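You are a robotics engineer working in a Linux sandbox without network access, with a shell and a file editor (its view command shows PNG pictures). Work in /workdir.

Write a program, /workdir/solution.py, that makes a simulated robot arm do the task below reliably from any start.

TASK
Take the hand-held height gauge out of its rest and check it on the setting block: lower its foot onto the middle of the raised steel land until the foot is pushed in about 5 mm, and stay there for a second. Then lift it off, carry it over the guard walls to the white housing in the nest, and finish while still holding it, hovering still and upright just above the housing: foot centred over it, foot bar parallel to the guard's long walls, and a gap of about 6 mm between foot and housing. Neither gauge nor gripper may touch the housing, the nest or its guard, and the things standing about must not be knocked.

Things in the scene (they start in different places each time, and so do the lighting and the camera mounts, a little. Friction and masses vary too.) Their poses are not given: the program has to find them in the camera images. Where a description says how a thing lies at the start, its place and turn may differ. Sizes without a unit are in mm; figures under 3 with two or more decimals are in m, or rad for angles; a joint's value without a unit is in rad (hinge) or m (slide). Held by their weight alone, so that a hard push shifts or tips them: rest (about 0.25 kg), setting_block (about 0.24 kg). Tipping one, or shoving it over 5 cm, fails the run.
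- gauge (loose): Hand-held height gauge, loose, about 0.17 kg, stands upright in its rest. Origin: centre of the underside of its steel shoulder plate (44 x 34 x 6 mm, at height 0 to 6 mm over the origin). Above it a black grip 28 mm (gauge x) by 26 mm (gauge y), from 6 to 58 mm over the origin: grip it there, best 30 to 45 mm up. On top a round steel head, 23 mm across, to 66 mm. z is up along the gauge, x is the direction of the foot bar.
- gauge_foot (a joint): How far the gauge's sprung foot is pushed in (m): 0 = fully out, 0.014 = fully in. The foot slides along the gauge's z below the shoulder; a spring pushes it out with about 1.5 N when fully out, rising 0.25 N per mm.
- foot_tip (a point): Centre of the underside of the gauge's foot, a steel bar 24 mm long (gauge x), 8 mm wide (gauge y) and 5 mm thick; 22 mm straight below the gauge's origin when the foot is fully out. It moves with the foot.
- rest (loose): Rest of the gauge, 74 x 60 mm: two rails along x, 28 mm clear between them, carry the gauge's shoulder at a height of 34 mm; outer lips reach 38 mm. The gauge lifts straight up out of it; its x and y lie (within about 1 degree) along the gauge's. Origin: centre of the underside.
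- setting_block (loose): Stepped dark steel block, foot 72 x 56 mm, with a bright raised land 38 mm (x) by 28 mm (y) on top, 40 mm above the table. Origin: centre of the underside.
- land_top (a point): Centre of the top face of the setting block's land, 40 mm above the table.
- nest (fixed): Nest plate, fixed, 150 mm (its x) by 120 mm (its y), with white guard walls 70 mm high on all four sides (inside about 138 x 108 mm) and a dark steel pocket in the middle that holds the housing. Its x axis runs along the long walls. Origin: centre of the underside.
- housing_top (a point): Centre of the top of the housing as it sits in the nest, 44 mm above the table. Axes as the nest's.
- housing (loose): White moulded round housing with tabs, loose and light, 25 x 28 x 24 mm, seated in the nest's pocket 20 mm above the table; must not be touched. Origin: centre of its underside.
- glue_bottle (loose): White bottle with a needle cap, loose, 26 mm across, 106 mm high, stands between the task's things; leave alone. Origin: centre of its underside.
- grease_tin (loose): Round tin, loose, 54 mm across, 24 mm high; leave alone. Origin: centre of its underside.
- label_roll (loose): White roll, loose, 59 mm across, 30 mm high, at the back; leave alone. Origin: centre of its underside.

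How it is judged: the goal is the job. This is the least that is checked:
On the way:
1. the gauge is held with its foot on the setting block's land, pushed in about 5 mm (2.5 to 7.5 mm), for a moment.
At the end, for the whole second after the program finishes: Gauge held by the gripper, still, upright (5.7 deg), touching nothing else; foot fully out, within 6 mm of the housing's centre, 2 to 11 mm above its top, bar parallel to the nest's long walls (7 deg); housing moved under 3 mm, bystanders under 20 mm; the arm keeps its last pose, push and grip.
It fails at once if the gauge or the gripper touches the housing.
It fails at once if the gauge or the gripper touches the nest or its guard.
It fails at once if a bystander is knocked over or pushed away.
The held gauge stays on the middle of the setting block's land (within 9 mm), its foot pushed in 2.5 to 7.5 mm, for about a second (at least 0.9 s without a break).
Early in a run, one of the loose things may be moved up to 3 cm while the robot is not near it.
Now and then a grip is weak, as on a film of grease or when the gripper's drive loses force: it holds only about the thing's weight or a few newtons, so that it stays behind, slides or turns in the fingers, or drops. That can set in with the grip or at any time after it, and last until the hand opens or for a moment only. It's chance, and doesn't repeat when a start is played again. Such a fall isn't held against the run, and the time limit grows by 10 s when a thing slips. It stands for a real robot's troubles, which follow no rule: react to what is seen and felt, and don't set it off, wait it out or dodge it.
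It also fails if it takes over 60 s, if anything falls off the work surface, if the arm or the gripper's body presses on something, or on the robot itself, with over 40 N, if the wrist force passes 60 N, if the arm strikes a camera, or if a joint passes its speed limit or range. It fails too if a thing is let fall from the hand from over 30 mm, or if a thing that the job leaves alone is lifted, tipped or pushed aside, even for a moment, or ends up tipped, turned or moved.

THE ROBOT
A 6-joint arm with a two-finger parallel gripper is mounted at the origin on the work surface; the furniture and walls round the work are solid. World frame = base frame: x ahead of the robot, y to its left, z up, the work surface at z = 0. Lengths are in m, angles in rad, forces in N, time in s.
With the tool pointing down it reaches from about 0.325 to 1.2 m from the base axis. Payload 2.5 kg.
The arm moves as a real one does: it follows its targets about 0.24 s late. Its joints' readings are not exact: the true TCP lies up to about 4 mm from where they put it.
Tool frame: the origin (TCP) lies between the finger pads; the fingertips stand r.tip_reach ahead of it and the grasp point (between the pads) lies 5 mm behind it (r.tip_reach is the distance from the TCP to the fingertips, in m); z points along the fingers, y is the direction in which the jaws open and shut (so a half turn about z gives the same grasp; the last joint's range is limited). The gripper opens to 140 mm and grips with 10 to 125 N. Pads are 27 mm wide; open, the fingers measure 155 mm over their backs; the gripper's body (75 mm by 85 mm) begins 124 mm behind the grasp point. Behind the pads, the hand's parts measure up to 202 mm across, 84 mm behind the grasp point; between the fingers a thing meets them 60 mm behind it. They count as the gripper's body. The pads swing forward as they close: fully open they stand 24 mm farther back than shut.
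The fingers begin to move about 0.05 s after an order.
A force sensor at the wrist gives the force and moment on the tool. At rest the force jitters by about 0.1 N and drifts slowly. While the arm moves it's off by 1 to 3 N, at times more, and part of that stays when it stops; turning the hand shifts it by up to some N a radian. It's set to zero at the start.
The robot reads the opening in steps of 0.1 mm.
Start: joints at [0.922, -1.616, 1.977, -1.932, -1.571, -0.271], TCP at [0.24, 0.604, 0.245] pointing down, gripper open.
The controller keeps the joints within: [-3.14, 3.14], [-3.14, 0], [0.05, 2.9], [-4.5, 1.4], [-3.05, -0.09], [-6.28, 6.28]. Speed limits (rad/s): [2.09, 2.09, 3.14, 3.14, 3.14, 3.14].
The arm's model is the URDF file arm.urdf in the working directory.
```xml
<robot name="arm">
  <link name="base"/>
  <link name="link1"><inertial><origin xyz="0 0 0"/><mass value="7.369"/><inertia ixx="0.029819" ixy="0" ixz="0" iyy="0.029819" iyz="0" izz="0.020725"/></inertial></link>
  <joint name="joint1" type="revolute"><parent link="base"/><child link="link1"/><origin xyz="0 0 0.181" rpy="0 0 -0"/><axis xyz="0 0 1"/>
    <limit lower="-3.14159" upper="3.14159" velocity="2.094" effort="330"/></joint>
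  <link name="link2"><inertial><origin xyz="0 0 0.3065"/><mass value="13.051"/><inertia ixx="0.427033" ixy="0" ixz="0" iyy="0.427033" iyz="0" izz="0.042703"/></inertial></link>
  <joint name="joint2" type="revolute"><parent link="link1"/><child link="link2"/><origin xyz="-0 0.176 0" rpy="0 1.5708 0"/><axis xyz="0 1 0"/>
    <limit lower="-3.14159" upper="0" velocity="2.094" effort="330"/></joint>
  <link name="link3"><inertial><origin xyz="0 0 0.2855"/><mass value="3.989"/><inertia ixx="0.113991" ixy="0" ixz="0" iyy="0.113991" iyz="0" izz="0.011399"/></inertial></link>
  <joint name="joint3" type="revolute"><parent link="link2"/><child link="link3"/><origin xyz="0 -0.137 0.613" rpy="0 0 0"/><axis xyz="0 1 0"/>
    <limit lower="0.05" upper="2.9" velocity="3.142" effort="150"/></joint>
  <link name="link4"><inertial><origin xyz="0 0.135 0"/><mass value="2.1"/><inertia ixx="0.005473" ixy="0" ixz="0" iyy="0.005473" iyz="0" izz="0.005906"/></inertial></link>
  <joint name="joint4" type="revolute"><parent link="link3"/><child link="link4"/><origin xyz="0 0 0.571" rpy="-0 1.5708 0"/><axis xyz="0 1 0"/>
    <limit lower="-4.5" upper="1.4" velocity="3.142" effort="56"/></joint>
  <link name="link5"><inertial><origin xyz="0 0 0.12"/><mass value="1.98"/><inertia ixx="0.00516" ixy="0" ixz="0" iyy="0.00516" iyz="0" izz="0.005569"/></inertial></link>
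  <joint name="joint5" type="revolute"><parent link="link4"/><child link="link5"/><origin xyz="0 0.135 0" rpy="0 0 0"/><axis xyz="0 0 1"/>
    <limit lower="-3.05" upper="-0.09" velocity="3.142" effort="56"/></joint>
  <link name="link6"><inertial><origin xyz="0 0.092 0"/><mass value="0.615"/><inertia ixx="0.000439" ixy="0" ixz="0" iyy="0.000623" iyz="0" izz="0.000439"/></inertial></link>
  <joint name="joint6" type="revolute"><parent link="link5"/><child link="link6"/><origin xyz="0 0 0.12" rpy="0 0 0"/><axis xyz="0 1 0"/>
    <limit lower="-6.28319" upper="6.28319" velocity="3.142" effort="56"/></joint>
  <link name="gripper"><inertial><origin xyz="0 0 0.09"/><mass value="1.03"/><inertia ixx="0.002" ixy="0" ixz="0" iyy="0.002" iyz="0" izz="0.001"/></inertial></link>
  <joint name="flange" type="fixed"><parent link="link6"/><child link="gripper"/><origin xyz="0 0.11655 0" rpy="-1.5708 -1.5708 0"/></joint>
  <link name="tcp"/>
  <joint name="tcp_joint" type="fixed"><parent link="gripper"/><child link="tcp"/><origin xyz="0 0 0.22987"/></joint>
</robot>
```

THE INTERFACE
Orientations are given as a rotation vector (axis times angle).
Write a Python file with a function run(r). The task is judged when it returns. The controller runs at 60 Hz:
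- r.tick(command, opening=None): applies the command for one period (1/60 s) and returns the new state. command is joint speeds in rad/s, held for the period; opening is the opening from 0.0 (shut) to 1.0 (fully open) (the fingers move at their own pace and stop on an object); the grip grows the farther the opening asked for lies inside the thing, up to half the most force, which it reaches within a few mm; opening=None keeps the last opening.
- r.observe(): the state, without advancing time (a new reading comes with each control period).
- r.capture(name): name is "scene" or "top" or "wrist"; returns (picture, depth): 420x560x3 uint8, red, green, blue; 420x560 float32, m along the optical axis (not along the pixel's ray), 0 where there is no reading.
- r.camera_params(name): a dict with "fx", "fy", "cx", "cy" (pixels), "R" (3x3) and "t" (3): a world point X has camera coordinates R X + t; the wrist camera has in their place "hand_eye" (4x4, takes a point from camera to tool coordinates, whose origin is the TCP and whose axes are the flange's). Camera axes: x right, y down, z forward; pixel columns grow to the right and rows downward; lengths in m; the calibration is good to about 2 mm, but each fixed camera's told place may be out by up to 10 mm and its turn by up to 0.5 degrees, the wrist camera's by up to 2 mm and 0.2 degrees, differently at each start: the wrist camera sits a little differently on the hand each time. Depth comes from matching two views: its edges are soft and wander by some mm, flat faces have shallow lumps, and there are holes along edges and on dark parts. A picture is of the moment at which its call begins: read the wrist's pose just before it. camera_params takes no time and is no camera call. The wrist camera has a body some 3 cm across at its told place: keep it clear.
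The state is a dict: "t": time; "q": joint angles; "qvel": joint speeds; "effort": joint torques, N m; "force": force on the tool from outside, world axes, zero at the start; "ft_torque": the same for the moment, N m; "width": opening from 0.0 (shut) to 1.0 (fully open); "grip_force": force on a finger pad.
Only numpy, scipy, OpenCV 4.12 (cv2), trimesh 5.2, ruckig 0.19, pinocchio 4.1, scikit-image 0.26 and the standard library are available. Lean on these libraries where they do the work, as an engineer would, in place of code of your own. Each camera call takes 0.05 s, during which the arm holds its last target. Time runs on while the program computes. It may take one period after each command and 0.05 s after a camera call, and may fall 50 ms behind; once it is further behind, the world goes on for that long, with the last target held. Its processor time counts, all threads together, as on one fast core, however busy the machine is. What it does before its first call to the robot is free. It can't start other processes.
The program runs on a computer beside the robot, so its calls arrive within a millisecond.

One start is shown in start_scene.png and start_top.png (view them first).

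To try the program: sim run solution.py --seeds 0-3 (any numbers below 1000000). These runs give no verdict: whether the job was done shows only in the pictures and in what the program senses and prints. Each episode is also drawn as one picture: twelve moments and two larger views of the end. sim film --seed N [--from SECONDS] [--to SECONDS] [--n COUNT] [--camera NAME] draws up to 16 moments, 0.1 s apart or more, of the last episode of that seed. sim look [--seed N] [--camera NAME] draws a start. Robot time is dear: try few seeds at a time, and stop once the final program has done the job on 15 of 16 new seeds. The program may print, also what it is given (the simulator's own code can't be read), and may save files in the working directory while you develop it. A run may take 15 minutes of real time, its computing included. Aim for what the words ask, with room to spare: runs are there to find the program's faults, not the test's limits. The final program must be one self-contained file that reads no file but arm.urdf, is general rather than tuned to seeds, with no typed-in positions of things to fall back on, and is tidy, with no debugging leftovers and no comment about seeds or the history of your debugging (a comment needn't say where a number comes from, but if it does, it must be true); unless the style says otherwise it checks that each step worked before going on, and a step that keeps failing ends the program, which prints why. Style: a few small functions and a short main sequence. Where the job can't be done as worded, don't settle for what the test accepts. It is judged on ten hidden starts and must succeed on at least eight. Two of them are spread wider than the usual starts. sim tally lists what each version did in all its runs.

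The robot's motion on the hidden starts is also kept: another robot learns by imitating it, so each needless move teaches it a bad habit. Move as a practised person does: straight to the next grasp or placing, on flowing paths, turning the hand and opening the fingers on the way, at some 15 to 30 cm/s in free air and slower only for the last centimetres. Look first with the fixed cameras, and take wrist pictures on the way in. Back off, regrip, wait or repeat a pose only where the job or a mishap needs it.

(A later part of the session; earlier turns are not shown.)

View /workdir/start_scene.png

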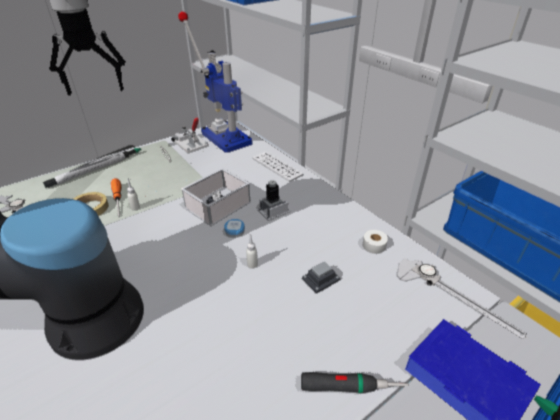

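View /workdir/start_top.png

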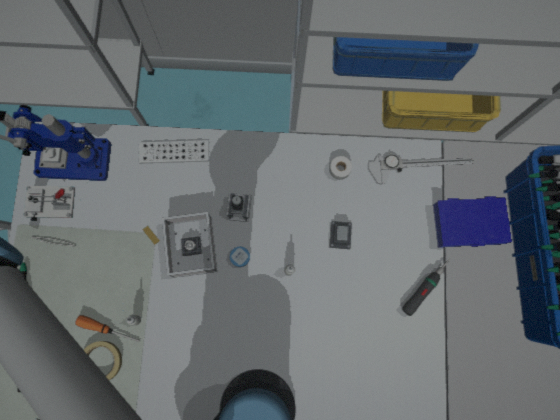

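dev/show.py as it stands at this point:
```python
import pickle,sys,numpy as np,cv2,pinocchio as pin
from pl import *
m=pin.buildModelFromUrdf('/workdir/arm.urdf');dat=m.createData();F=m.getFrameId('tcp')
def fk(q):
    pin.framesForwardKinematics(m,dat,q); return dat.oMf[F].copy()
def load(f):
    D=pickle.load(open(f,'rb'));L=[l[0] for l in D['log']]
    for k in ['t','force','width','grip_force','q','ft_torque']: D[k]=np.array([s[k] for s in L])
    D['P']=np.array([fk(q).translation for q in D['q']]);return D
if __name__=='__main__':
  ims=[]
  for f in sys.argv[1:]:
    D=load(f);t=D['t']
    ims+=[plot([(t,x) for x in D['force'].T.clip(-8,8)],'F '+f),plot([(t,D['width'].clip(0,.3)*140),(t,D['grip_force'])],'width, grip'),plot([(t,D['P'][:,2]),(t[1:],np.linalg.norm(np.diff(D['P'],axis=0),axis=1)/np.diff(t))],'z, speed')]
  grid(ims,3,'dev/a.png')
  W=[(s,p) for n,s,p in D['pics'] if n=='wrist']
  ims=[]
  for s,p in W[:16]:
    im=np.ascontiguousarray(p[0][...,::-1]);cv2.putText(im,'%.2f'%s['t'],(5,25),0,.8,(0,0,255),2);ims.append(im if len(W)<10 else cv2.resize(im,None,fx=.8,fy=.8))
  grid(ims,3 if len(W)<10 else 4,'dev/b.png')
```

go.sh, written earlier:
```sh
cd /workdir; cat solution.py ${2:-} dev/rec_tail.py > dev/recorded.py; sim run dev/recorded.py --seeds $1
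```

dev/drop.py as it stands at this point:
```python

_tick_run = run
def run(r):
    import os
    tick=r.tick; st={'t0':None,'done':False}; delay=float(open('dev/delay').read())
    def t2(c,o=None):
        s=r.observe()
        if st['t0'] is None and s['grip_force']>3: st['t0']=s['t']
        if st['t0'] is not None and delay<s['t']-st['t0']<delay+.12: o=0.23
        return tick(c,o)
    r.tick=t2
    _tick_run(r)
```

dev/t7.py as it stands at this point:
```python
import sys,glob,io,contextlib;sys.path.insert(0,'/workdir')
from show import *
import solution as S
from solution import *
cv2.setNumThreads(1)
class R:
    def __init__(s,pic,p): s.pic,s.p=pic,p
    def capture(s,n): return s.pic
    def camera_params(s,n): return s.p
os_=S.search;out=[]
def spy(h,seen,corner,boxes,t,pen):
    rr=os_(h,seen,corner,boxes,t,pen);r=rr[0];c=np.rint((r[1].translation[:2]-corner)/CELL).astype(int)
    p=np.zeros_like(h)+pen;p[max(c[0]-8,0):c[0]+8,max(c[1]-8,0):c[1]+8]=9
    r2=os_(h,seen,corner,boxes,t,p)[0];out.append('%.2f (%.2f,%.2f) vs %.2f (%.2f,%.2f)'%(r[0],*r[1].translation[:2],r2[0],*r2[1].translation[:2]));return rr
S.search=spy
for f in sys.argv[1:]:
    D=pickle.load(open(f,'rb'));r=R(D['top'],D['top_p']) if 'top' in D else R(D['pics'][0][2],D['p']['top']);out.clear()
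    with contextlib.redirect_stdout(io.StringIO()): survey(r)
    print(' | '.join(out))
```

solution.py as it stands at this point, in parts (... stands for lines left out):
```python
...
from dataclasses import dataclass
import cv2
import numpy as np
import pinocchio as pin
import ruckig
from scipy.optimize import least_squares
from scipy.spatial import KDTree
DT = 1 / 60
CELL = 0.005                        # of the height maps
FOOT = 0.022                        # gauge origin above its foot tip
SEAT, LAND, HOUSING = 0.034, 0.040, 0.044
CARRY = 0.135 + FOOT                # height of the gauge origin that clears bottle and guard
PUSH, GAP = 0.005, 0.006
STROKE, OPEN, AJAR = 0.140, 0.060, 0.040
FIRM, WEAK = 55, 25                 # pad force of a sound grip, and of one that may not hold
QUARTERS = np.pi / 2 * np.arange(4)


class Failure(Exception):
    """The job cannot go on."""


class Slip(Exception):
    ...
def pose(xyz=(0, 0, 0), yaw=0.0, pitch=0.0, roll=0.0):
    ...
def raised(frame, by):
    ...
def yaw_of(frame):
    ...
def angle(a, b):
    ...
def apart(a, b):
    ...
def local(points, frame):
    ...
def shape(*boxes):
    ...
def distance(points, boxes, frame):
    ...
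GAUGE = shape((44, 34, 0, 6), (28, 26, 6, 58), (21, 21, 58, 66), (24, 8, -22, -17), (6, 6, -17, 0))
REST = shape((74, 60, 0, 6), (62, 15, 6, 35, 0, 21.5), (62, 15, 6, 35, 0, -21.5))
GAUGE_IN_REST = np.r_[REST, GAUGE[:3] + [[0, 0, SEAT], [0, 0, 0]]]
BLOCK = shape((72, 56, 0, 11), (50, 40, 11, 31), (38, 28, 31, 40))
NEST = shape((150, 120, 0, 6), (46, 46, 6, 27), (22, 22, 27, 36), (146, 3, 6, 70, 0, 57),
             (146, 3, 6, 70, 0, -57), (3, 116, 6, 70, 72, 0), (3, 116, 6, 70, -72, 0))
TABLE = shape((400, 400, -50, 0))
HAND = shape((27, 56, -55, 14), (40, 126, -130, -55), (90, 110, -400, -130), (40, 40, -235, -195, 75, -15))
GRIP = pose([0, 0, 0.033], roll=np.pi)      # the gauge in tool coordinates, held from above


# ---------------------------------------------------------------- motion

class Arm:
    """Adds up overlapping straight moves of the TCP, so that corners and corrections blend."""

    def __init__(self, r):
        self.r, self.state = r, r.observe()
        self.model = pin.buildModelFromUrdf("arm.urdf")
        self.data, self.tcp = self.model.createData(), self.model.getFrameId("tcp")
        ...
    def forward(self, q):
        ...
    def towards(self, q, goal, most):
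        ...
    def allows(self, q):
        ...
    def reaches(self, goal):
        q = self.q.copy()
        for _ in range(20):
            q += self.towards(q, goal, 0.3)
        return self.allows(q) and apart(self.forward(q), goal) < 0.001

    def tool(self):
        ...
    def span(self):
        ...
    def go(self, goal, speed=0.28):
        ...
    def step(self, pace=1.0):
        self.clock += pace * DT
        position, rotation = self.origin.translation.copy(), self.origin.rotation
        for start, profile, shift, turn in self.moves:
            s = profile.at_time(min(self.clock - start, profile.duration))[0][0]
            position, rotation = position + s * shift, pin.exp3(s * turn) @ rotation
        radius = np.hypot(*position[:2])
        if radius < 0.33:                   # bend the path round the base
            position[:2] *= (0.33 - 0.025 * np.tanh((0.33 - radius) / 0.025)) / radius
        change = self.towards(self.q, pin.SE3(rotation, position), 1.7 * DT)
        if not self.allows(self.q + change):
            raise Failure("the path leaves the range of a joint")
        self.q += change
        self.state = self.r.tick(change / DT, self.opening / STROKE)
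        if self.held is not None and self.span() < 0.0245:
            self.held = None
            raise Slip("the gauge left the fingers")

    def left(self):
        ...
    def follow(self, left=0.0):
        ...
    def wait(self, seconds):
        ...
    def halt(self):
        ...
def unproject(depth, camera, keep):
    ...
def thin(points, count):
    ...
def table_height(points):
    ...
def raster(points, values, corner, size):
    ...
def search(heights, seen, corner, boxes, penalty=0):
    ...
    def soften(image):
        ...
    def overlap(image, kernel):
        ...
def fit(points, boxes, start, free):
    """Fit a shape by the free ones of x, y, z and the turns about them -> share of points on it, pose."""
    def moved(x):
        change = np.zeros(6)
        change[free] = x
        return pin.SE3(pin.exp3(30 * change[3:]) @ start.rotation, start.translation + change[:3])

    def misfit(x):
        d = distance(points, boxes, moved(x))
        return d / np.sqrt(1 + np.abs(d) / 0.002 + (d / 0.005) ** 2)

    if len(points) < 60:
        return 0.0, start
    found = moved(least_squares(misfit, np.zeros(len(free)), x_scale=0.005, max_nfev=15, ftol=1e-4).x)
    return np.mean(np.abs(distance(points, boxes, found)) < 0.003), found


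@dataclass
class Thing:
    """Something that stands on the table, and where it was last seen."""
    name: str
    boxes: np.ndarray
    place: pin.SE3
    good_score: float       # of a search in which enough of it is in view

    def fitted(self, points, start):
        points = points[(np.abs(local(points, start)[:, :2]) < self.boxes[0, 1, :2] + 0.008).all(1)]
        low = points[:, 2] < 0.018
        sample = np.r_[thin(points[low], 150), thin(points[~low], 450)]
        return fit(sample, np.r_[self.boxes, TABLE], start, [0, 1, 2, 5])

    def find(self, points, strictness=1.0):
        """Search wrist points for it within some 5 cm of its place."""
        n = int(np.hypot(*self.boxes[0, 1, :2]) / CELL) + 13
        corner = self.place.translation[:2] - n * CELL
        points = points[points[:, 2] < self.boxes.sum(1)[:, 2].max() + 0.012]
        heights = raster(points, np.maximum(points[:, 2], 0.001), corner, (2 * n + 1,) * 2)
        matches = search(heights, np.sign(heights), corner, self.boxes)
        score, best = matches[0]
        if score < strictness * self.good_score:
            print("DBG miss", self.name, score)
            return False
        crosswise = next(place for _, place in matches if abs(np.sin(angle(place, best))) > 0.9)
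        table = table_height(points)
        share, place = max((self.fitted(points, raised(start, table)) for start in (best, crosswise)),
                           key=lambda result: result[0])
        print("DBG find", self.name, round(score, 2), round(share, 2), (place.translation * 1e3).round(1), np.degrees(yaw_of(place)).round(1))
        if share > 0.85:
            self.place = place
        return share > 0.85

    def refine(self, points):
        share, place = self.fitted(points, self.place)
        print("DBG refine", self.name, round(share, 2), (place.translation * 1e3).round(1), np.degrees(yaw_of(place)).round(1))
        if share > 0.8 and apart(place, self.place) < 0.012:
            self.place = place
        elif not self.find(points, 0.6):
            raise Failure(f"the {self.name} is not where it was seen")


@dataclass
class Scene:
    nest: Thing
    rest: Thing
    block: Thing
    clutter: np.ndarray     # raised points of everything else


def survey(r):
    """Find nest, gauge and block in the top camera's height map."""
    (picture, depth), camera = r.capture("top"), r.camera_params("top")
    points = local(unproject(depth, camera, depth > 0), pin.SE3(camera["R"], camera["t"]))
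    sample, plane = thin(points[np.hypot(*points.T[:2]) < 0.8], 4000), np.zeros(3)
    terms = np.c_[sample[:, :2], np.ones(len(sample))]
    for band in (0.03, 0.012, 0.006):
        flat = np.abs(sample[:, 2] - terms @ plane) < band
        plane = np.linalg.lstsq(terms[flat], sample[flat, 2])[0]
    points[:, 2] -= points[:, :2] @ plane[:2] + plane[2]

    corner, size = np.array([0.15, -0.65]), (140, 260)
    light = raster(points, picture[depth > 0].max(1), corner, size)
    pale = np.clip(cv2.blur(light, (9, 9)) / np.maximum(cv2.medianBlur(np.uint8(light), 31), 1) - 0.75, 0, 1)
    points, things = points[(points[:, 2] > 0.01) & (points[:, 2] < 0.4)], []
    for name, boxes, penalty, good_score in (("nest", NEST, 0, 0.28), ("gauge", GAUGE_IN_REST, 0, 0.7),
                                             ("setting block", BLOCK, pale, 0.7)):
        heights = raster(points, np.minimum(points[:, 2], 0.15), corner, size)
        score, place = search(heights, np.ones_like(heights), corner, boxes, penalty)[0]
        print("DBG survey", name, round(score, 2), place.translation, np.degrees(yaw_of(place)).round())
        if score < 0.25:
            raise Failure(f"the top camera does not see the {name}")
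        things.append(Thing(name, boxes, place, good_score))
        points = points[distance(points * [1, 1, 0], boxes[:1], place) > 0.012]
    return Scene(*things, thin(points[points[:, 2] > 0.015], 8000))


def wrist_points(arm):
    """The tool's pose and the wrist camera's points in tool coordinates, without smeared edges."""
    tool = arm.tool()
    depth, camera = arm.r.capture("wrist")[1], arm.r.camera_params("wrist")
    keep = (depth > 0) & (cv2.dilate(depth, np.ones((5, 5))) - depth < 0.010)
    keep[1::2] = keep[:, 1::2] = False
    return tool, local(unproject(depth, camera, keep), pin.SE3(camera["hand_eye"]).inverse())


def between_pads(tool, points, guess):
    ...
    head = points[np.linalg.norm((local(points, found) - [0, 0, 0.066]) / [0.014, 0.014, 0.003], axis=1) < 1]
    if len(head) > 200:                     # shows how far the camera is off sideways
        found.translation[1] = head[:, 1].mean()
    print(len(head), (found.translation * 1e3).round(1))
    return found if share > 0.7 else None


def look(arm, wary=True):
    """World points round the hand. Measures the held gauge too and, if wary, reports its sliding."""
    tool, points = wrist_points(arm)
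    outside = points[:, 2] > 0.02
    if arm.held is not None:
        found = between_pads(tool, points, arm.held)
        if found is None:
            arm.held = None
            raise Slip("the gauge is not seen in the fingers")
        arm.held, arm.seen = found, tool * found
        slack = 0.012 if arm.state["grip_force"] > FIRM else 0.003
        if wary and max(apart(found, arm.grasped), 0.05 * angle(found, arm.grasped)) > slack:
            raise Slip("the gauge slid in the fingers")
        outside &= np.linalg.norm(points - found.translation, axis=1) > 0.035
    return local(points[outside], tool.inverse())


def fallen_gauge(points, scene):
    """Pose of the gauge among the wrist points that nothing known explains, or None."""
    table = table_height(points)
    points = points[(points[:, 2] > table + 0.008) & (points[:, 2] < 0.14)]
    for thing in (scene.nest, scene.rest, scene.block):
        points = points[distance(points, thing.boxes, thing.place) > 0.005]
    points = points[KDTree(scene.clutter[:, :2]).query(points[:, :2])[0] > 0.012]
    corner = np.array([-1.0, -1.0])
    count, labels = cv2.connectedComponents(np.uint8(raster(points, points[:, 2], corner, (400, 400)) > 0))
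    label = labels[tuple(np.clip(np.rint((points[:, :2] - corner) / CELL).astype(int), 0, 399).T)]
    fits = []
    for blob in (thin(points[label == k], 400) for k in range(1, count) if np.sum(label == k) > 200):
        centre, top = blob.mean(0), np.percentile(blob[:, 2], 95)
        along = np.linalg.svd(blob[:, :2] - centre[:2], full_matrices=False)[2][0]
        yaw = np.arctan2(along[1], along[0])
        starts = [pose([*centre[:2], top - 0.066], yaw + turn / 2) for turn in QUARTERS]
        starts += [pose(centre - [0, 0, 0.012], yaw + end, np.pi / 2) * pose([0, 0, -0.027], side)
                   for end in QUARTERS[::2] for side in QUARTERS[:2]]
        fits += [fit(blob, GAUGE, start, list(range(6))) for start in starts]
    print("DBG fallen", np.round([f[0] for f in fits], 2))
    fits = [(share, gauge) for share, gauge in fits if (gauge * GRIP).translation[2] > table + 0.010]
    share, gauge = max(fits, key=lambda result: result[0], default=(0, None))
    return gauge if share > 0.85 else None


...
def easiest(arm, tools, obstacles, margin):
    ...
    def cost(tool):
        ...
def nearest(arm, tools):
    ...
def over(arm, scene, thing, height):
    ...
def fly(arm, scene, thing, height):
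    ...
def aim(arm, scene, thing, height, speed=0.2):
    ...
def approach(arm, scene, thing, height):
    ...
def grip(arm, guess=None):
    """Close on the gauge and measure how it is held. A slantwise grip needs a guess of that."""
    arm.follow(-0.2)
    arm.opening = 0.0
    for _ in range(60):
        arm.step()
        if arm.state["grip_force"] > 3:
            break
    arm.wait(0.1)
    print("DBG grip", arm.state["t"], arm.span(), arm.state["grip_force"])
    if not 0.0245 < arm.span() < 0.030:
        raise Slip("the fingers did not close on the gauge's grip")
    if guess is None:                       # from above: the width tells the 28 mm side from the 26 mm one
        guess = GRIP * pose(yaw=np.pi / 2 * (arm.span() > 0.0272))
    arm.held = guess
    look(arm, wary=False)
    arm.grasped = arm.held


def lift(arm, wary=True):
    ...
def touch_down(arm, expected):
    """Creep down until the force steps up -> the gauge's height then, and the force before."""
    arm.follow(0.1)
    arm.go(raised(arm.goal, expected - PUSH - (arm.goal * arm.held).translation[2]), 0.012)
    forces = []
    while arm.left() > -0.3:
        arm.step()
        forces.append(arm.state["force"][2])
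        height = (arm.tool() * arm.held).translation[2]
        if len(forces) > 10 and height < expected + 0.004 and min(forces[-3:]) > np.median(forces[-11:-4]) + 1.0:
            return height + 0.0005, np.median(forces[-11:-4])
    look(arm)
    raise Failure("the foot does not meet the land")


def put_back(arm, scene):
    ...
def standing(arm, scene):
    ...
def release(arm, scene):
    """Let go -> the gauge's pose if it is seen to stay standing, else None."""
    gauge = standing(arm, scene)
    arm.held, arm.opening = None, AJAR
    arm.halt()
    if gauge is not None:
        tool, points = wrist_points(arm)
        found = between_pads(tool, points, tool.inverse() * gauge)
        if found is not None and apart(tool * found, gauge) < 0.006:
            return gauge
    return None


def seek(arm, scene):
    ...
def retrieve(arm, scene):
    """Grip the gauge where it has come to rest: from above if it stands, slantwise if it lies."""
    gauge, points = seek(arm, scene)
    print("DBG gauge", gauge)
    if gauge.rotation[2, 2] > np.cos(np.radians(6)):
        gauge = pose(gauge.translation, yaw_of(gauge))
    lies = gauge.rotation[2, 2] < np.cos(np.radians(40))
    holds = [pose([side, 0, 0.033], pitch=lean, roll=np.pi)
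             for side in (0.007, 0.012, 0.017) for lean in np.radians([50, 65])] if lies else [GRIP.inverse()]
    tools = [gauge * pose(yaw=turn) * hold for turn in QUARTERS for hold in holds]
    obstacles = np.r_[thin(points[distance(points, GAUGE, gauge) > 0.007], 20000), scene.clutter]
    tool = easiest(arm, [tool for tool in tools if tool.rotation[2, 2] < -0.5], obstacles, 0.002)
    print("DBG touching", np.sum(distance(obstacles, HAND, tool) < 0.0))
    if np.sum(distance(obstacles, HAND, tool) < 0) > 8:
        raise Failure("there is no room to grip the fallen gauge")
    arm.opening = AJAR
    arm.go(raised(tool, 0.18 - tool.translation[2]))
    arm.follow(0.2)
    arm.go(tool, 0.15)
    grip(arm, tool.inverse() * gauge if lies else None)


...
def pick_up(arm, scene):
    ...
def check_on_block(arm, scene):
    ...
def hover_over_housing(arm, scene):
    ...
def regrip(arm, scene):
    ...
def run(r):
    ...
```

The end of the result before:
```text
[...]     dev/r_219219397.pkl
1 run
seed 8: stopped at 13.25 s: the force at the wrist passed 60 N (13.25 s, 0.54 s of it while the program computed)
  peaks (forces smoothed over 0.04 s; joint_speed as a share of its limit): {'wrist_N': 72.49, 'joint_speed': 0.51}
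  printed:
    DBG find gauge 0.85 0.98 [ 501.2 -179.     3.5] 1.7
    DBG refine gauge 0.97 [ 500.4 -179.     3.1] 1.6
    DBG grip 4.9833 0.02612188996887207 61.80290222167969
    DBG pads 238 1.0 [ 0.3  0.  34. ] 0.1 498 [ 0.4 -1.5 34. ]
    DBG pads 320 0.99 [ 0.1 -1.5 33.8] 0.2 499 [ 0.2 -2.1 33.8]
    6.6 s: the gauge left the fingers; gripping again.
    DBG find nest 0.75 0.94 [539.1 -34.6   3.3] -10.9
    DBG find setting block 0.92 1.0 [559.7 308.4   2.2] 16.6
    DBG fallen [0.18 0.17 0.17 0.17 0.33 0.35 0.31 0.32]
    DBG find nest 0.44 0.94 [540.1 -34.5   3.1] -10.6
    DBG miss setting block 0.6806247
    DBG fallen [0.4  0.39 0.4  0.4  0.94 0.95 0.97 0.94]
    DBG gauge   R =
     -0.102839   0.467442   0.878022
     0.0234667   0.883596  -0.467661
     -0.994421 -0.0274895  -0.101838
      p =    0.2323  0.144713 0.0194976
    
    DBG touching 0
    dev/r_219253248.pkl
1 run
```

```bash
cd /workdir; python3 - <<'E'
s=open('solution.py').read()
def rep(a,b):
    global s
    assert s.count(a)==1,(s.count(a),a)
    s=s.replace(a,b)
rep('''        radius = np.hypot(*position[:2])
        if radius < 0.33:                   # bend the path round the base
            position[:2] *= (0.33 - 0.025 * np.tanh((0.33 - radius) / 0.025)) / radius
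        change = self.towards(self.q, pin.SE3(rotation, position), 1.7 * DT)
''','''        change = self.towards(self.q, round_base(pin.SE3(rotation, position)), 1.7 * DT)
''')
rep('''class Arm:''','''def round_base(tool):
    """The tool pose, pushed smoothly outwards where the wrist would come too near the base."""
    wrist = (tool * pose([0, 0, -0.346])).translation * [1, 1, 0]
    inside = max(0.33 - np.linalg.norm(wrist), 0)
    return pose(wrist / np.linalg.norm(wrist) * (inside - 0.025 * np.tanh(inside / 0.025))) * tool


class Arm:''')
rep("self.towards(q, goal, 0.3)","self.towards(q, round_base(goal), 0.3)")
rep("apart(self.forward(q), goal) < 0.001","apart(self.forward(q), goal) < 0.002")
open('solution.py','w').write(s)
E
sed -i "s/delay=float(open('dev\/delay').read())/delay,dur,op=map(float,open('dev\/delay').read().split())/; s/delay+.12: o=0.23/delay+dur: o=op/" dev/drop.py
F='DBG survey\|drawn\|DBG pads\|1 run'
echo 1.5 .12 .23 > dev/delay; bash dev/go.sh 8 dev/drop.py | grep -v "$F"; echo 0.75 .12 .23 > dev/delay; bash dev/go.sh 7 dev/drop.py | grep -v "$F";  echo 1.6 .07 .2 > dev/delay; bash dev/go.sh 5 dev/drop.py | grep -v 'DBG survey\|drawn'
```

```text
seed 8: ran (31.02 s, 0.58 s of it while the program computed)
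  peaks (forces smoothed over 0.04 s; joint_speed as a share of its limit): {'wrist_N': 54.68, 'joint_speed': 0.47}
  printed:
    DBG find gauge 0.86 0.98 [ 501.1 -179.5    3.7] 2.1
    DBG refine gauge 0.97 [ 500.4 -178.8    3. ] 1.8
    DBG grip 5.0083 0.02611847677922249 61.69279932975769
    6.6 s: the gauge left the fingers; gripping again.
    DBG find nest 0.76 0.94 [538.9 -34.9   3.1] -11.2
    DBG find setting block 0.93 1.0 [560.1 308.2   2. ] 15.5
    DBG fallen [0.44 0.4  0.41 0.41 0.9  0.91 0.99 0.99 0.17 0.17 0.17 0.16 0.29 0.35
     0.31 0.33]
    DBG gauge   R =
      0.436491  0.0607546   0.897655
       0.89963 -0.0426112  -0.434568
     0.0118481   0.997243 -0.0732561
      p =   0.32785  0.199239 0.0196404
    
    DBG touching 0
    DBG grip 12.3333 0.027056678562704252 61.92511492594349
    DBG refine gauge 0.95 [ 498.  -180.4    2.7] 4.5
    DBG grip 19.6667 0.028098636660337455 61.214085817337036
    19.9 s: the grip is too weak to lift the gauge; gripping again.
    DBG grip 20.8667 0.028114036645650868 61.710859537124634
    DBG find setting block 0.95 1.0 [559.6 306.6   2.7] 16.4
    DBG refine setting block 0.98 [559.5 306.1   3. ] 15.4
    DBG contact 0.00045289441970323974
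    DBG pushed 0.004900085012536262 2.846718568327722
    DBG find nest 0.31 0.91 [540.8 -36.    2.9] -9.7
    DBG refine nest 0.94 [538.1 -37.8   2.6] -10.9
    DBG refine nest 0.96 [538.3 -37.6   2.8] -10.3
    DBG final [0.62575423 0.16960634 0.01977695] 0.5471082038817126
    Done: the gauge is checked and hovers over the housing.
    dev/r_219344807.pkl
seed 7: ran (17.02 s, 0.48 s of it while the program computed)
  peaks (forces smoothed over 0.04 s; joint_speed as a share of its limit): {'wrist_N': 22.3, 'joint_speed': 0.31}
  printed:
    DBG find gauge 0.89 0.98 [393.6 195.4   2.2] 3.9
    DBG refine gauge 0.97 [393.1 196.2   2.1] 2.8
    DBG grip 3.5917 0.02612405116415024 61.872618198394775
    4.5 s: the gauge left the fingers; gripping again.
    DBG miss nest 1.5993659e-16
    DBG find setting block 0.97 0.99 [546.6  83.6   1.7] 28.8
    DBG fallen [0.98 0.98 0.98 0.98 0.88 0.88 0.87 0.84]
    DBG gauge   R =
     -0.107423   0.993275 -0.0431898
     -0.992845  -0.109453 -0.0477473
    -0.0521534  0.0377516   0.997925
      p =  0.391578  0.200179 0.0360695
    
    DBG touching 0
    DBG grip 8.0833 0.026489855562294787 60.8017923320898
    DBG find setting block 0.96 0.99 [547.   82.9   1.9] 30.0
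    DBG refine setting block 0.98 [546.1  82.8   1.8] 29.0
    DBG contact 0.0010925952339651546
    DBG pushed 0.0049429475341616486 3.274871983997374
    DBG find nest 0.54 0.96 [ 471.1 -183.5    2. ] -9.0
    DBG refine nest 0.94 [ 469.  -184.1    1.7] -9.2
    DBG refine nest 0.97 [ 469.9 -184.2    2.1] -9.6
    DBG final [ 1.02070894 -0.23504707  0.18435124] 0.49185295099094045
    Done: the gauge is checked and hovers over the housing.
    dev/r_219388596.pkl
seed 5: ran (21.24 s, 0.28 s of it while the program computed)
  peaks (forces smoothed over 0.04 s; joint_speed as a share of its limit): {'wrist_N': 15.35, 'joint_speed': 0.32}
  printed:
    DBG find gauge 0.91 0.97 [393.3 199.2   3.2] -6.0
    DBG refine gauge 0.96 [393.8 198.7   2.5] -1.4
    DBG grip 3.8667 0.026358655934003848 60.85986883883379
    DBG pads 231 1.0 [-0.2  0.  33.8] 0.4 465 [ 0.1 -0.8 33.8]
    DBG pads 319 1.0 [ 0.1 -0.8 33.7] 0.1 480 [ 0.  -0.8 33.7]
    DBG pads 421 1.0 [ 0.  -0.8 47. ] 0.5 426 [-0.3 -0.9 47. ]
    6.0 s: the gauge slid in the fingers; gripping again.
    DBG pads 432 1.0 [-0.3 -0.9 46.9] 0.0 427 [-0.3 -0.6 46.9]
    DBG pads 417 1.0 [-0.1 -0.6 47. ] 0.2 419 [-0.2 -0.7 47. ]
    DBG pads 420 1.0 [-0.4 -0.7 47. ] 0.2 425 [-0.5 -0.6 47. ]
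    DBG refine gauge 0.94 [388.9 199.    3.3] -6.6
    DBG pads 278 1.0 [-0.3 -0.6 47. ] 0.2 426 [-0.5 -0.8 47. ]
    DBG pads 210 1.0 [-0.5 -0.8 49.5] 0.2 399 [-0.4 -0.9 49.6]
    DBG grip 11.4333 0.026125945508241655 61.9337260723114
    DBG pads 236 1.0 [ 0.3  0.  34.8] 0.5 481 [ 0.6 -0.7 34.9]
    DBG pads 303 1.0 [ 0.5 -0.7 34.9] 0.2 477 [ 0.6 -0.9 34.9]
    DBG pads 450 1.0 [ 0.5 -0.9 34.9] 0.2 474 [ 0.6 -0.8 34.9]
    DBG find setting block 0.96 1.0 [ 442.5 -196.1    2.7] -24.5
    DBG pads 484 1.0 [ 0.6 -0.8 34.9] 0.1 472 [ 0.7 -0.9 34.9]
    DBG refine setting block 0.99 [ 443.  -196.4    2.3] -23.8
    DBG contact 0.00023138579570540496
    DBG pads 314 1.0 [ 0.3 -0.9 34.9] 0.6 480 [ 0.6 -0.9 35. ]
    DBG pushed 0.005008311305607235 2.9861307771736874
    DBG pads 306 1.0 [ 0.3 -0.9 34.9] 0.3 482 [ 0.5 -0.7 34.9]
    DBG pads 464 1.0 [ 0.6 -0.7 34.9] 0.2 460 [ 0.7 -0.7 34.9]
    DBG find nest 0.61 0.94 [503.1  45.5   2.7] -10.3
    DBG pads 469 1.0 [ 0.3 -0.7 34.8] 0.5 483 [ 0.6 -0.8 34.9]
    DBG refine nest 0.93 [501.5  47.8   2.5] -12.0
    DBG pads 319 1.0 [ 0.7 -0.8 34.9] 0.1 477 [ 0.7 -0.9 34.9]
    DBG refine nest 0.97 [502.2  47.7   2.7] -11.7
    DBG final [ 0.7317847  -0.17211977  0.16695401] 0.316664720102704
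    Done: the gauge is checked and hovers over the housing.
    dev/r_219452482.pkl
1 run
```

```bash
cd /workdir; python3 - <<'E'
import sys;sys.path.insert(0,'dev')
from show import *
for f in ['dev/r_219344807.pkl','dev/r_219219397.pkl']:
  D=load(f);n=np.linalg.norm(D['force'],axis=1)
  for k in np.nonzero(n>19)[0][::2]: print(D['t'][k].round(2),D['force'][k].round(),D['grip_force'][k].round(),(D['width'][k]*140).round(1),(D['P'][k]*1e3).round(1))
  print()
E
python3 dev/show.py dev/r_219344807.pkl
```

View /workdir/dev/b.png

```text
12.23 [-2. -1. 32.] 30.0 26.5 [357.9 184.6  25.5]
12.27 [-2.  1. 29.] 61.0 25.1 [358.2 184.7  25.6]
12.3 [-5.  0. 36.] 62.0 25.1 [358.3 184.7  25.6]
12.33 [-6. -0. 41.] 62.0 25.1 [358.4 184.7  25.5]
12.42 [-8. -1. 48.] 63.0 25.1 [358.4 184.7  25.4]
12.45 [-8. -1. 50.] 63.0 25.1 [358.4 184.7  25.4]
12.48 [-9. -2. 51.] 63.0 25.1 [358.4 184.7  25.4]
12.52 [-9. -1. 52.] 63.0 25.1 [358.4 184.7  25.4]
12.55 [-10.  -1.  53.] 63.0 25.1 [358.5 184.7  25.4]
12.58 [-10.  -2.  53.] 63.0 25.1 [358.4 184.7  25.4]
12.62 [-10.  -1.  54.] 63.0 25.1 [358.4 184.7  25.4]
12.65 [-10.  -2.  54.] 63.0 25.1 [358.5 184.7  25.4]
12.68 [-10.  -1.  51.] 63.0 25.1 [358.4 184.7  25.4]
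12.72 [-8. -1. 45.] 62.0 25.1 [358.4 184.7  25.5]
12.75 [-6.  1. 33.] 61.0 25.1 [358.4 184.7  25.6]
19.57 [-9.  1. 23.] 44.0 26.7 [ 498.  -180.5   69.5]

11.05 [-5.  4. 21.] 24.0 26.3 [513.9 181.   35.7]
11.13 [-5.  2. 20.] 63.0 23.9 [514.7 181.   35.9]
11.22 [-6.  2. 23.] 63.0 23.9 [514.9 181.   35.9]
11.25 [-6.  2. 23.] 63.0 23.9 [514.9 181.   35.9]
11.28 [-6.  1. 23.] 63.0 23.9 [515.  181.   35.9]
11.32 [-6.  2. 24.] 63.0 23.9 [515.  181.   35.9]
11.35 [-7.  2. 24.] 63.0 23.9 [515.  181.   35.9]
11.38 [-7.  2. 25.] 63.0 23.9 [515.1 181.   35.8]
11.42 [-8.  2. 26.] 64.0 23.9 [515.  181.   35.8]
11.45 [-6.  1. 25.] 63.0 23.9 [515.1 181.   35.8]
11.48 [-6.  1. 24.] 63.0 23.9 [515.1 181.   35.9]
11.52 [-5.  1. 21.] 63.0 23.9 [515.1 181.   35.9]
```

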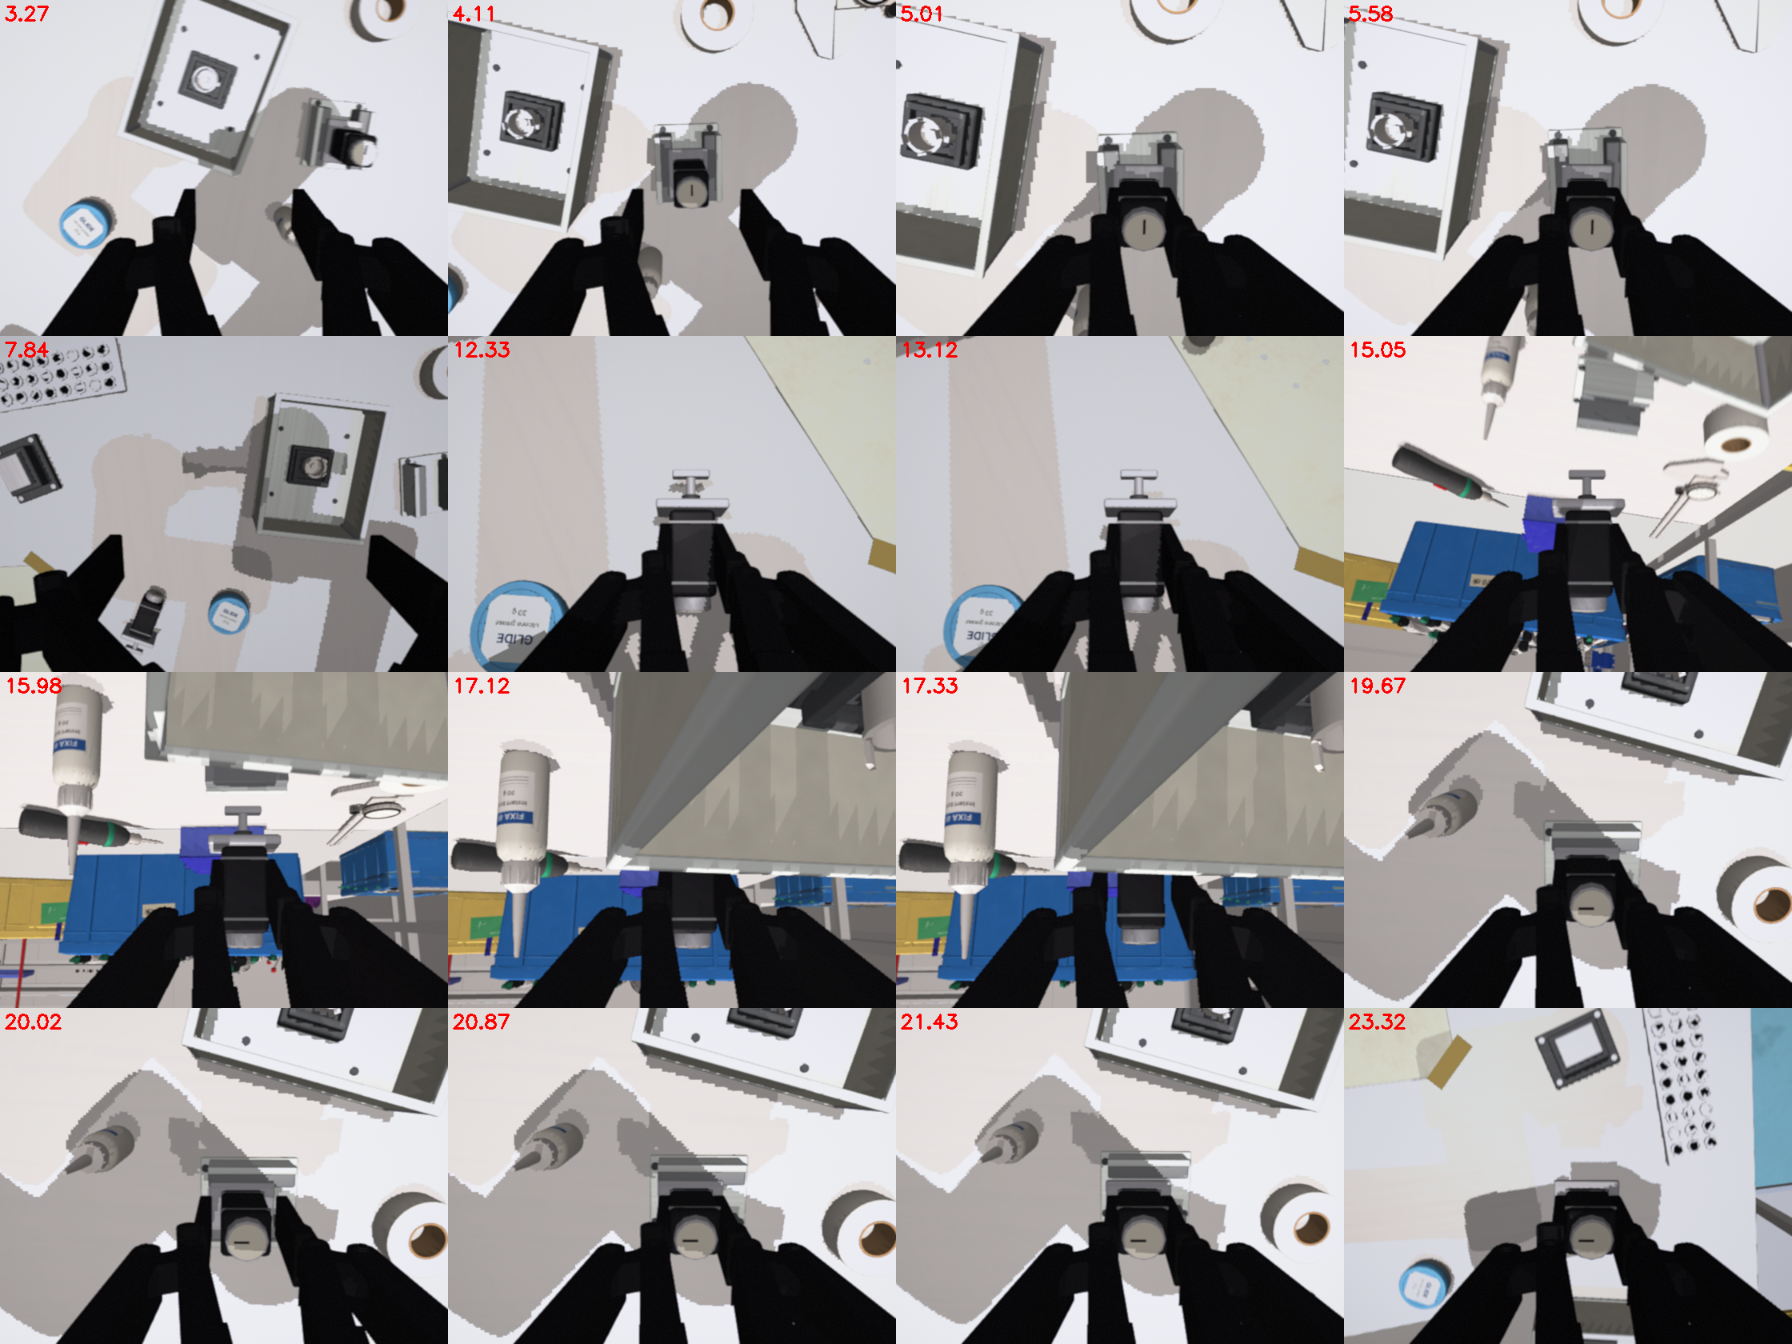

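```bash
cd /workdir; python3 - <<'E'
s=open('solution.py').read()
def rep(a,b):
    global s
    assert s.count(a)==1,(s.count(a),a)
    s=s.replace(a,b)
a=s.index("def survey(");b=s.index("def wrist_points(")
s=s[:a]+'''def levelled(points):
    """The points with their heights taken from the table's plane."""
    sample, plane = thin(points[np.hypot(*points.T[:2]) < 0.8], 4000), np.zeros(3)
    terms = np.c_[sample[:, :2], np.ones(len(sample))]
    for band in (0.03, 0.012, 0.006):
        flat = np.abs(sample[:, 2] - terms @ plane) < band
        plane = np.linalg.lstsq(terms[flat], sample[flat, 2])[0]
    return np.c_[points[:, :2], points[:, 2] - points[:, :2] @ plane[:2] - plane[2]]


def survey(r):
    """Find nest, gauge and block in the top camera's height map. None is coloured; the block is dark."""
    (picture, depth), camera = r.capture("top"), r.camera_params("top")
    points = levelled(local(unproject(depth, camera, depth > 0), pin.SE3(camera["R"], camera["t"])))
    colours, corner, size = picture[depth > 0], np.array([0.1, -0.7]), (160, 280)
    coloured = cv2.blur(raster(points, np.ptp(colours, axis=1), corner, size), (5, 5)) / 255
    light = raster(points, colours.max(1), corner, size)
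    pale = np.clip(cv2.blur(light, (9, 9)) / np.maximum(cv2.medianBlur(np.uint8(light), 31), 1) - 0.75, 0, 1)
    points = points[(points[:, 2] > 0.01) & (points[:, 2] < 0.4)]
    things, taken = [], []
    for name, boxes, penalty, good_score in (("nest", NEST, 0, 0.28), ("gauge", GAUGE_IN_REST, coloured, 0.7),
                                             ("setting block", BLOCK, coloured + pale, 0.7)):
        heights = raster(points, np.minimum(points[:, 2], 0.15) * ~np.any(taken, 0), corner, size)
        score, place = search(heights, np.ones_like(heights), corner, boxes, penalty)[0]
        print("DBG survey", name, round(score, 2), place.translation, np.degrees(yaw_of(place)).round())
        if score < 0.25:
            raise Failure(f"the top camera does not see the {name}")
        things.append(Thing(name, boxes, place, good_score))
        taken.append(distance(points * [1, 1, 0], boxes[:1], place) < 0.012)
    return Scene(*things, thin(points[(points[:, 2] > 0.015) & ~np.any(taken[1:], 0)], 8000))


'''+s[b:]
rep("# raised points of everything else","# raised points of all but gauge, rest and block")
a=s.index("def look(");b=s.index("def fallen_gauge(")
s=s[:a]+'''def look(arm, wary=True):
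    """World points round the hand. Measures the held gauge too and, if wary, reports its sliding."""
    tool, points = wrist_points(arm)
    outside = points[:, 2] > 0.02
    if arm.held is not None:
        found, force = between_pads(tool, points, arm.held), arm.state["grip_force"]
        if found is None and force < TOUCH:
            arm.held = None
            raise Slip("the gauge left the fingers")
        if found is not None:
            arm.held, arm.seen = found, tool * found
        slid = max(apart(arm.held, arm.grasped), 0.05 * angle(arm.held, arm.grasped))
        if wary and (found is None or slid > (0.012 if force > FIRM else 0.003)):
            raise Slip("the gauge slid in the fingers")
        outside &= np.linalg.norm(points - arm.held.translation, axis=1) > 0.035
    return local(points[outside], tool.inverse())


'''+s[b:]
rep("FIRM, WEAK = 55, 25                 # pad force of a sound grip, and of one that may not hold\n","FIRM, WEAK, TOUCH = 55, 25, 2       # pad force: of a sound grip, of one that may not hold, of any\n")
rep('arm.state["grip_force"] > 3:','arm.state["grip_force"] > TOUCH:')
rep('''    arm.held = guess
    look(arm, wary=False)
    arm.grasped = arm.held
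''','''    tool, points = wrist_points(arm)
    arm.held = arm.grasped = between_pads(tool, points, guess)
    if arm.held is None:
        raise Slip("the gauge is not seen in the fingers")
    arm.seen = tool * arm.held
''')
rep('''    holds = [pose([side, 0, 0.033], pitch=lean, roll=np.pi)
             for side in (0.007, 0.012, 0.017) for lean in np.radians([50, 65])] if lies else [GRIP.inverse()]
''','''    slanted = [pose([side, 0, 0.033], pitch=np.radians(52), roll=np.pi) for side in (0.009, 0.013, 0.017)]
    holds = slanted if lies else [GRIP.inverse()]
''')
rep("    arm.go(tool, 0.15)\n    grip(","    arm.go(tool, 0.15)\n    arm.follow(-0.6)\n    grip(")
rep('''        if len(forces) > 10 and height < expected + 0.004 and min(forces[-3:]) > np.median(forces[-11:-4]) + 1.0:
            return height + 0.0005, np.median(forces[-11:-4])
''','''        unloaded = np.median(forces[-24:])
        if height < expected + 0.003 and min(forces[-3:]) > unloaded + 1.0:
            return height + 0.0005, unloaded
''')
open('solution.py','w').write(s)
E
export OMP_NUM_THREADS=1 OPENBLAS_NUM_THREADS=1
sed -i 's/def spy(h,seen,corner,boxes,t,pen)/def spy(h,seen,corner,boxes,pen)/; s/boxes,t,pen/boxes,pen/; s/boxes,t,p)/boxes,p)/' dev/t7.py; python3 dev/t7.py dev/[gl]_*.pkl dev/r_218[46]*.pkl
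python3 - <<'E'
import sys,glob;sys.path.insert(0,'dev')
from show import *
for f in sorted(glob.glob('dev/r_*.pkl')):
    D=load(f);z=D['P'][:,2];F=D['force'][:,2];t=D['t']
    ks=[k for k in range(len(z)-60) if .085<z[k]<.112 and np.ptp(z[k:k+45])<.0004 and D['grip_force'][k]>10]
    if not ks: continue
    k1=ks[0];zc=z[k1]+.005;k0=k1
    while z[k0]<zc+.014:k0-=1
    m=[(z[k]-zc,min(F[k-2:k+1])-np.median(F[max(k0,k-23):k+1])) for k in range(k0+2,k1)]
    pre=max(v for h,v in m if .0012<h<.003);post=max(v for h,v in m if h<.0012);tr=[h for h,v in m if h<.003 and v>1]
    print(f,'pre %.2f post %.2f'%(pre,post),'trigger at %.1f'%(tr[0]*1e3) if tr else None)
E
```

```text
0.65 (0.44,-0.34) vs 0.11 (0.42,-0.40) | 0.90 (0.56,0.38) vs 0.46 (0.53,0.04) | 0.92 (0.53,0.04) vs 0.65 (0.51,0.63)
0.50 (0.45,-0.31) vs 0.04 (0.47,-0.38) | 0.90 (0.55,-0.11) vs 0.60 (0.51,0.56) | 0.92 (0.54,0.26) vs 0.69 (0.28,-0.37)
0.56 (0.42,-0.26) vs -0.16 (0.35,-0.27) | 0.91 (0.60,-0.10) vs 0.61 (0.51,0.54) | 0.89 (0.51,0.27) vs 0.63 (0.28,-0.40)
0.66 (0.45,0.31) vs -0.10 (0.40,0.33) | 0.92 (0.48,-0.22) vs 0.61 (0.53,0.55) | 0.93 (0.68,0.03) vs 0.72 (0.52,0.63)
0.65 (0.57,-0.12) vs -0.11 (0.58,-0.08) | 0.92 (0.36,-0.25) vs 0.63 (0.50,0.54) | 0.92 (0.38,0.22) vs 0.65 (0.50,0.61)
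0.60 (0.60,-0.00) vs -0.10 (0.65,-0.00) | 0.92 (0.53,0.22) vs 0.69 (0.52,0.55) | 0.91 (0.42,-0.18) vs 0.68 (0.66,-0.17)
0.61 (0.60,-0.03) vs -0.12 (0.62,-0.08) | 0.90 (0.56,0.26) vs 0.55 (0.22,0.34) | 0.89 (0.45,-0.37) vs 0.66 (0.29,-0.37)
0.68 (0.44,-0.34) vs 0.13 (0.42,-0.40) | 0.89 (0.57,0.39) vs 0.53 (0.52,0.55) | 0.93 (0.53,0.04) vs 0.64 (0.29,-0.39)
0.60 (0.42,-0.26) vs -0.08 (0.35,-0.27) | 0.91 (0.60,-0.10) vs 0.54 (0.51,0.54) | 0.93 (0.51,0.27) vs 0.66 (0.52,0.61)
0.53 (0.45,-0.32) vs 0.04 (0.48,-0.37) | 0.87 (0.55,-0.12) vs 0.52 (0.54,0.26) | 0.91 (0.54,0.26) vs 0.64 (0.28,-0.37)
0.67 (0.45,0.31) vs -0.07 (0.51,0.30) | 0.90 (0.47,-0.22) vs 0.66 (0.53,0.55) | 0.93 (0.68,0.03) vs 0.69 (0.29,-0.38)
0.67 (0.47,-0.19) vs 0.01 (0.43,-0.17) | 0.91 (0.40,0.20) vs 0.56 (0.51,0.55) | 0.91 (0.57,0.09) vs 0.71 (0.51,0.63)
0.62 (0.51,0.05) vs -0.08 (0.44,0.07) | 0.91 (0.40,0.20) vs 0.57 (0.51,0.55) | 0.89 (0.46,-0.21) vs 0.72 (0.51,0.62)
0.62 (0.45,0.18) vs 0.01 (0.51,0.18) | 0.86 (0.47,-0.36) vs 0.54 (0.51,0.54) | 0.90 (0.68,0.07) vs 0.63 (0.49,0.62)
0.65 (0.59,-0.03) vs -0.08 (0.58,0.01) | 0.89 (0.57,0.13) vs 0.56 (0.51,0.54) | 0.86 (0.48,-0.37) vs 0.65 (0.28,-0.39)
0.66 (0.54,-0.04) vs -0.08 (0.51,-0.09) | 0.86 (0.50,-0.19) vs 0.57 (0.52,0.55) | 0.92 (0.55,0.30) vs 0.63 (0.28,-0.39)
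dev/r_217825939.pkl pre 0.19 post 1.83 trigger at 0.2
dev/r_218489253.pkl pre 0.09 post 1.69 trigger at -0.9
dev/r_218489591.pkl pre 0.00 post 1.88 trigger at -0.9
dev/r_218493329.pkl pre 0.06 post 2.09 trigger at -0.9
dev/r_218495589.pkl pre -0.03 post 2.07 trigger at -0.9
dev/r_218660908.pkl pre 0.15 post 1.72 trigger at -0.9
dev/r_218662071.pkl pre 0.12 post 1.88 trigger at -0.9
dev/r_218662073.pkl pre 0.24 post 1.72 trigger at -0.9
dev/r_218667299.pkl pre 0.02 post 2.07 trigger at -0.9
dev/r_218695290.pkl pre 0.23 post 1.89 trigger at -0.9
dev/r_218716045.pkl pre 0.08 post 1.55 trigger at -0.9
dev/r_219219397.pkl pre -0.03 post 2.06 trigger at -0.9
dev/r_219344807.pkl pre 0.28 post 1.92 trigger at -0.9
dev/r_219388596.pkl pre 0.09 post 1.95 trigger at -1.1
dev/r_219452482.pkl pre 0.14 post 1.84 trigger at -0.9
```

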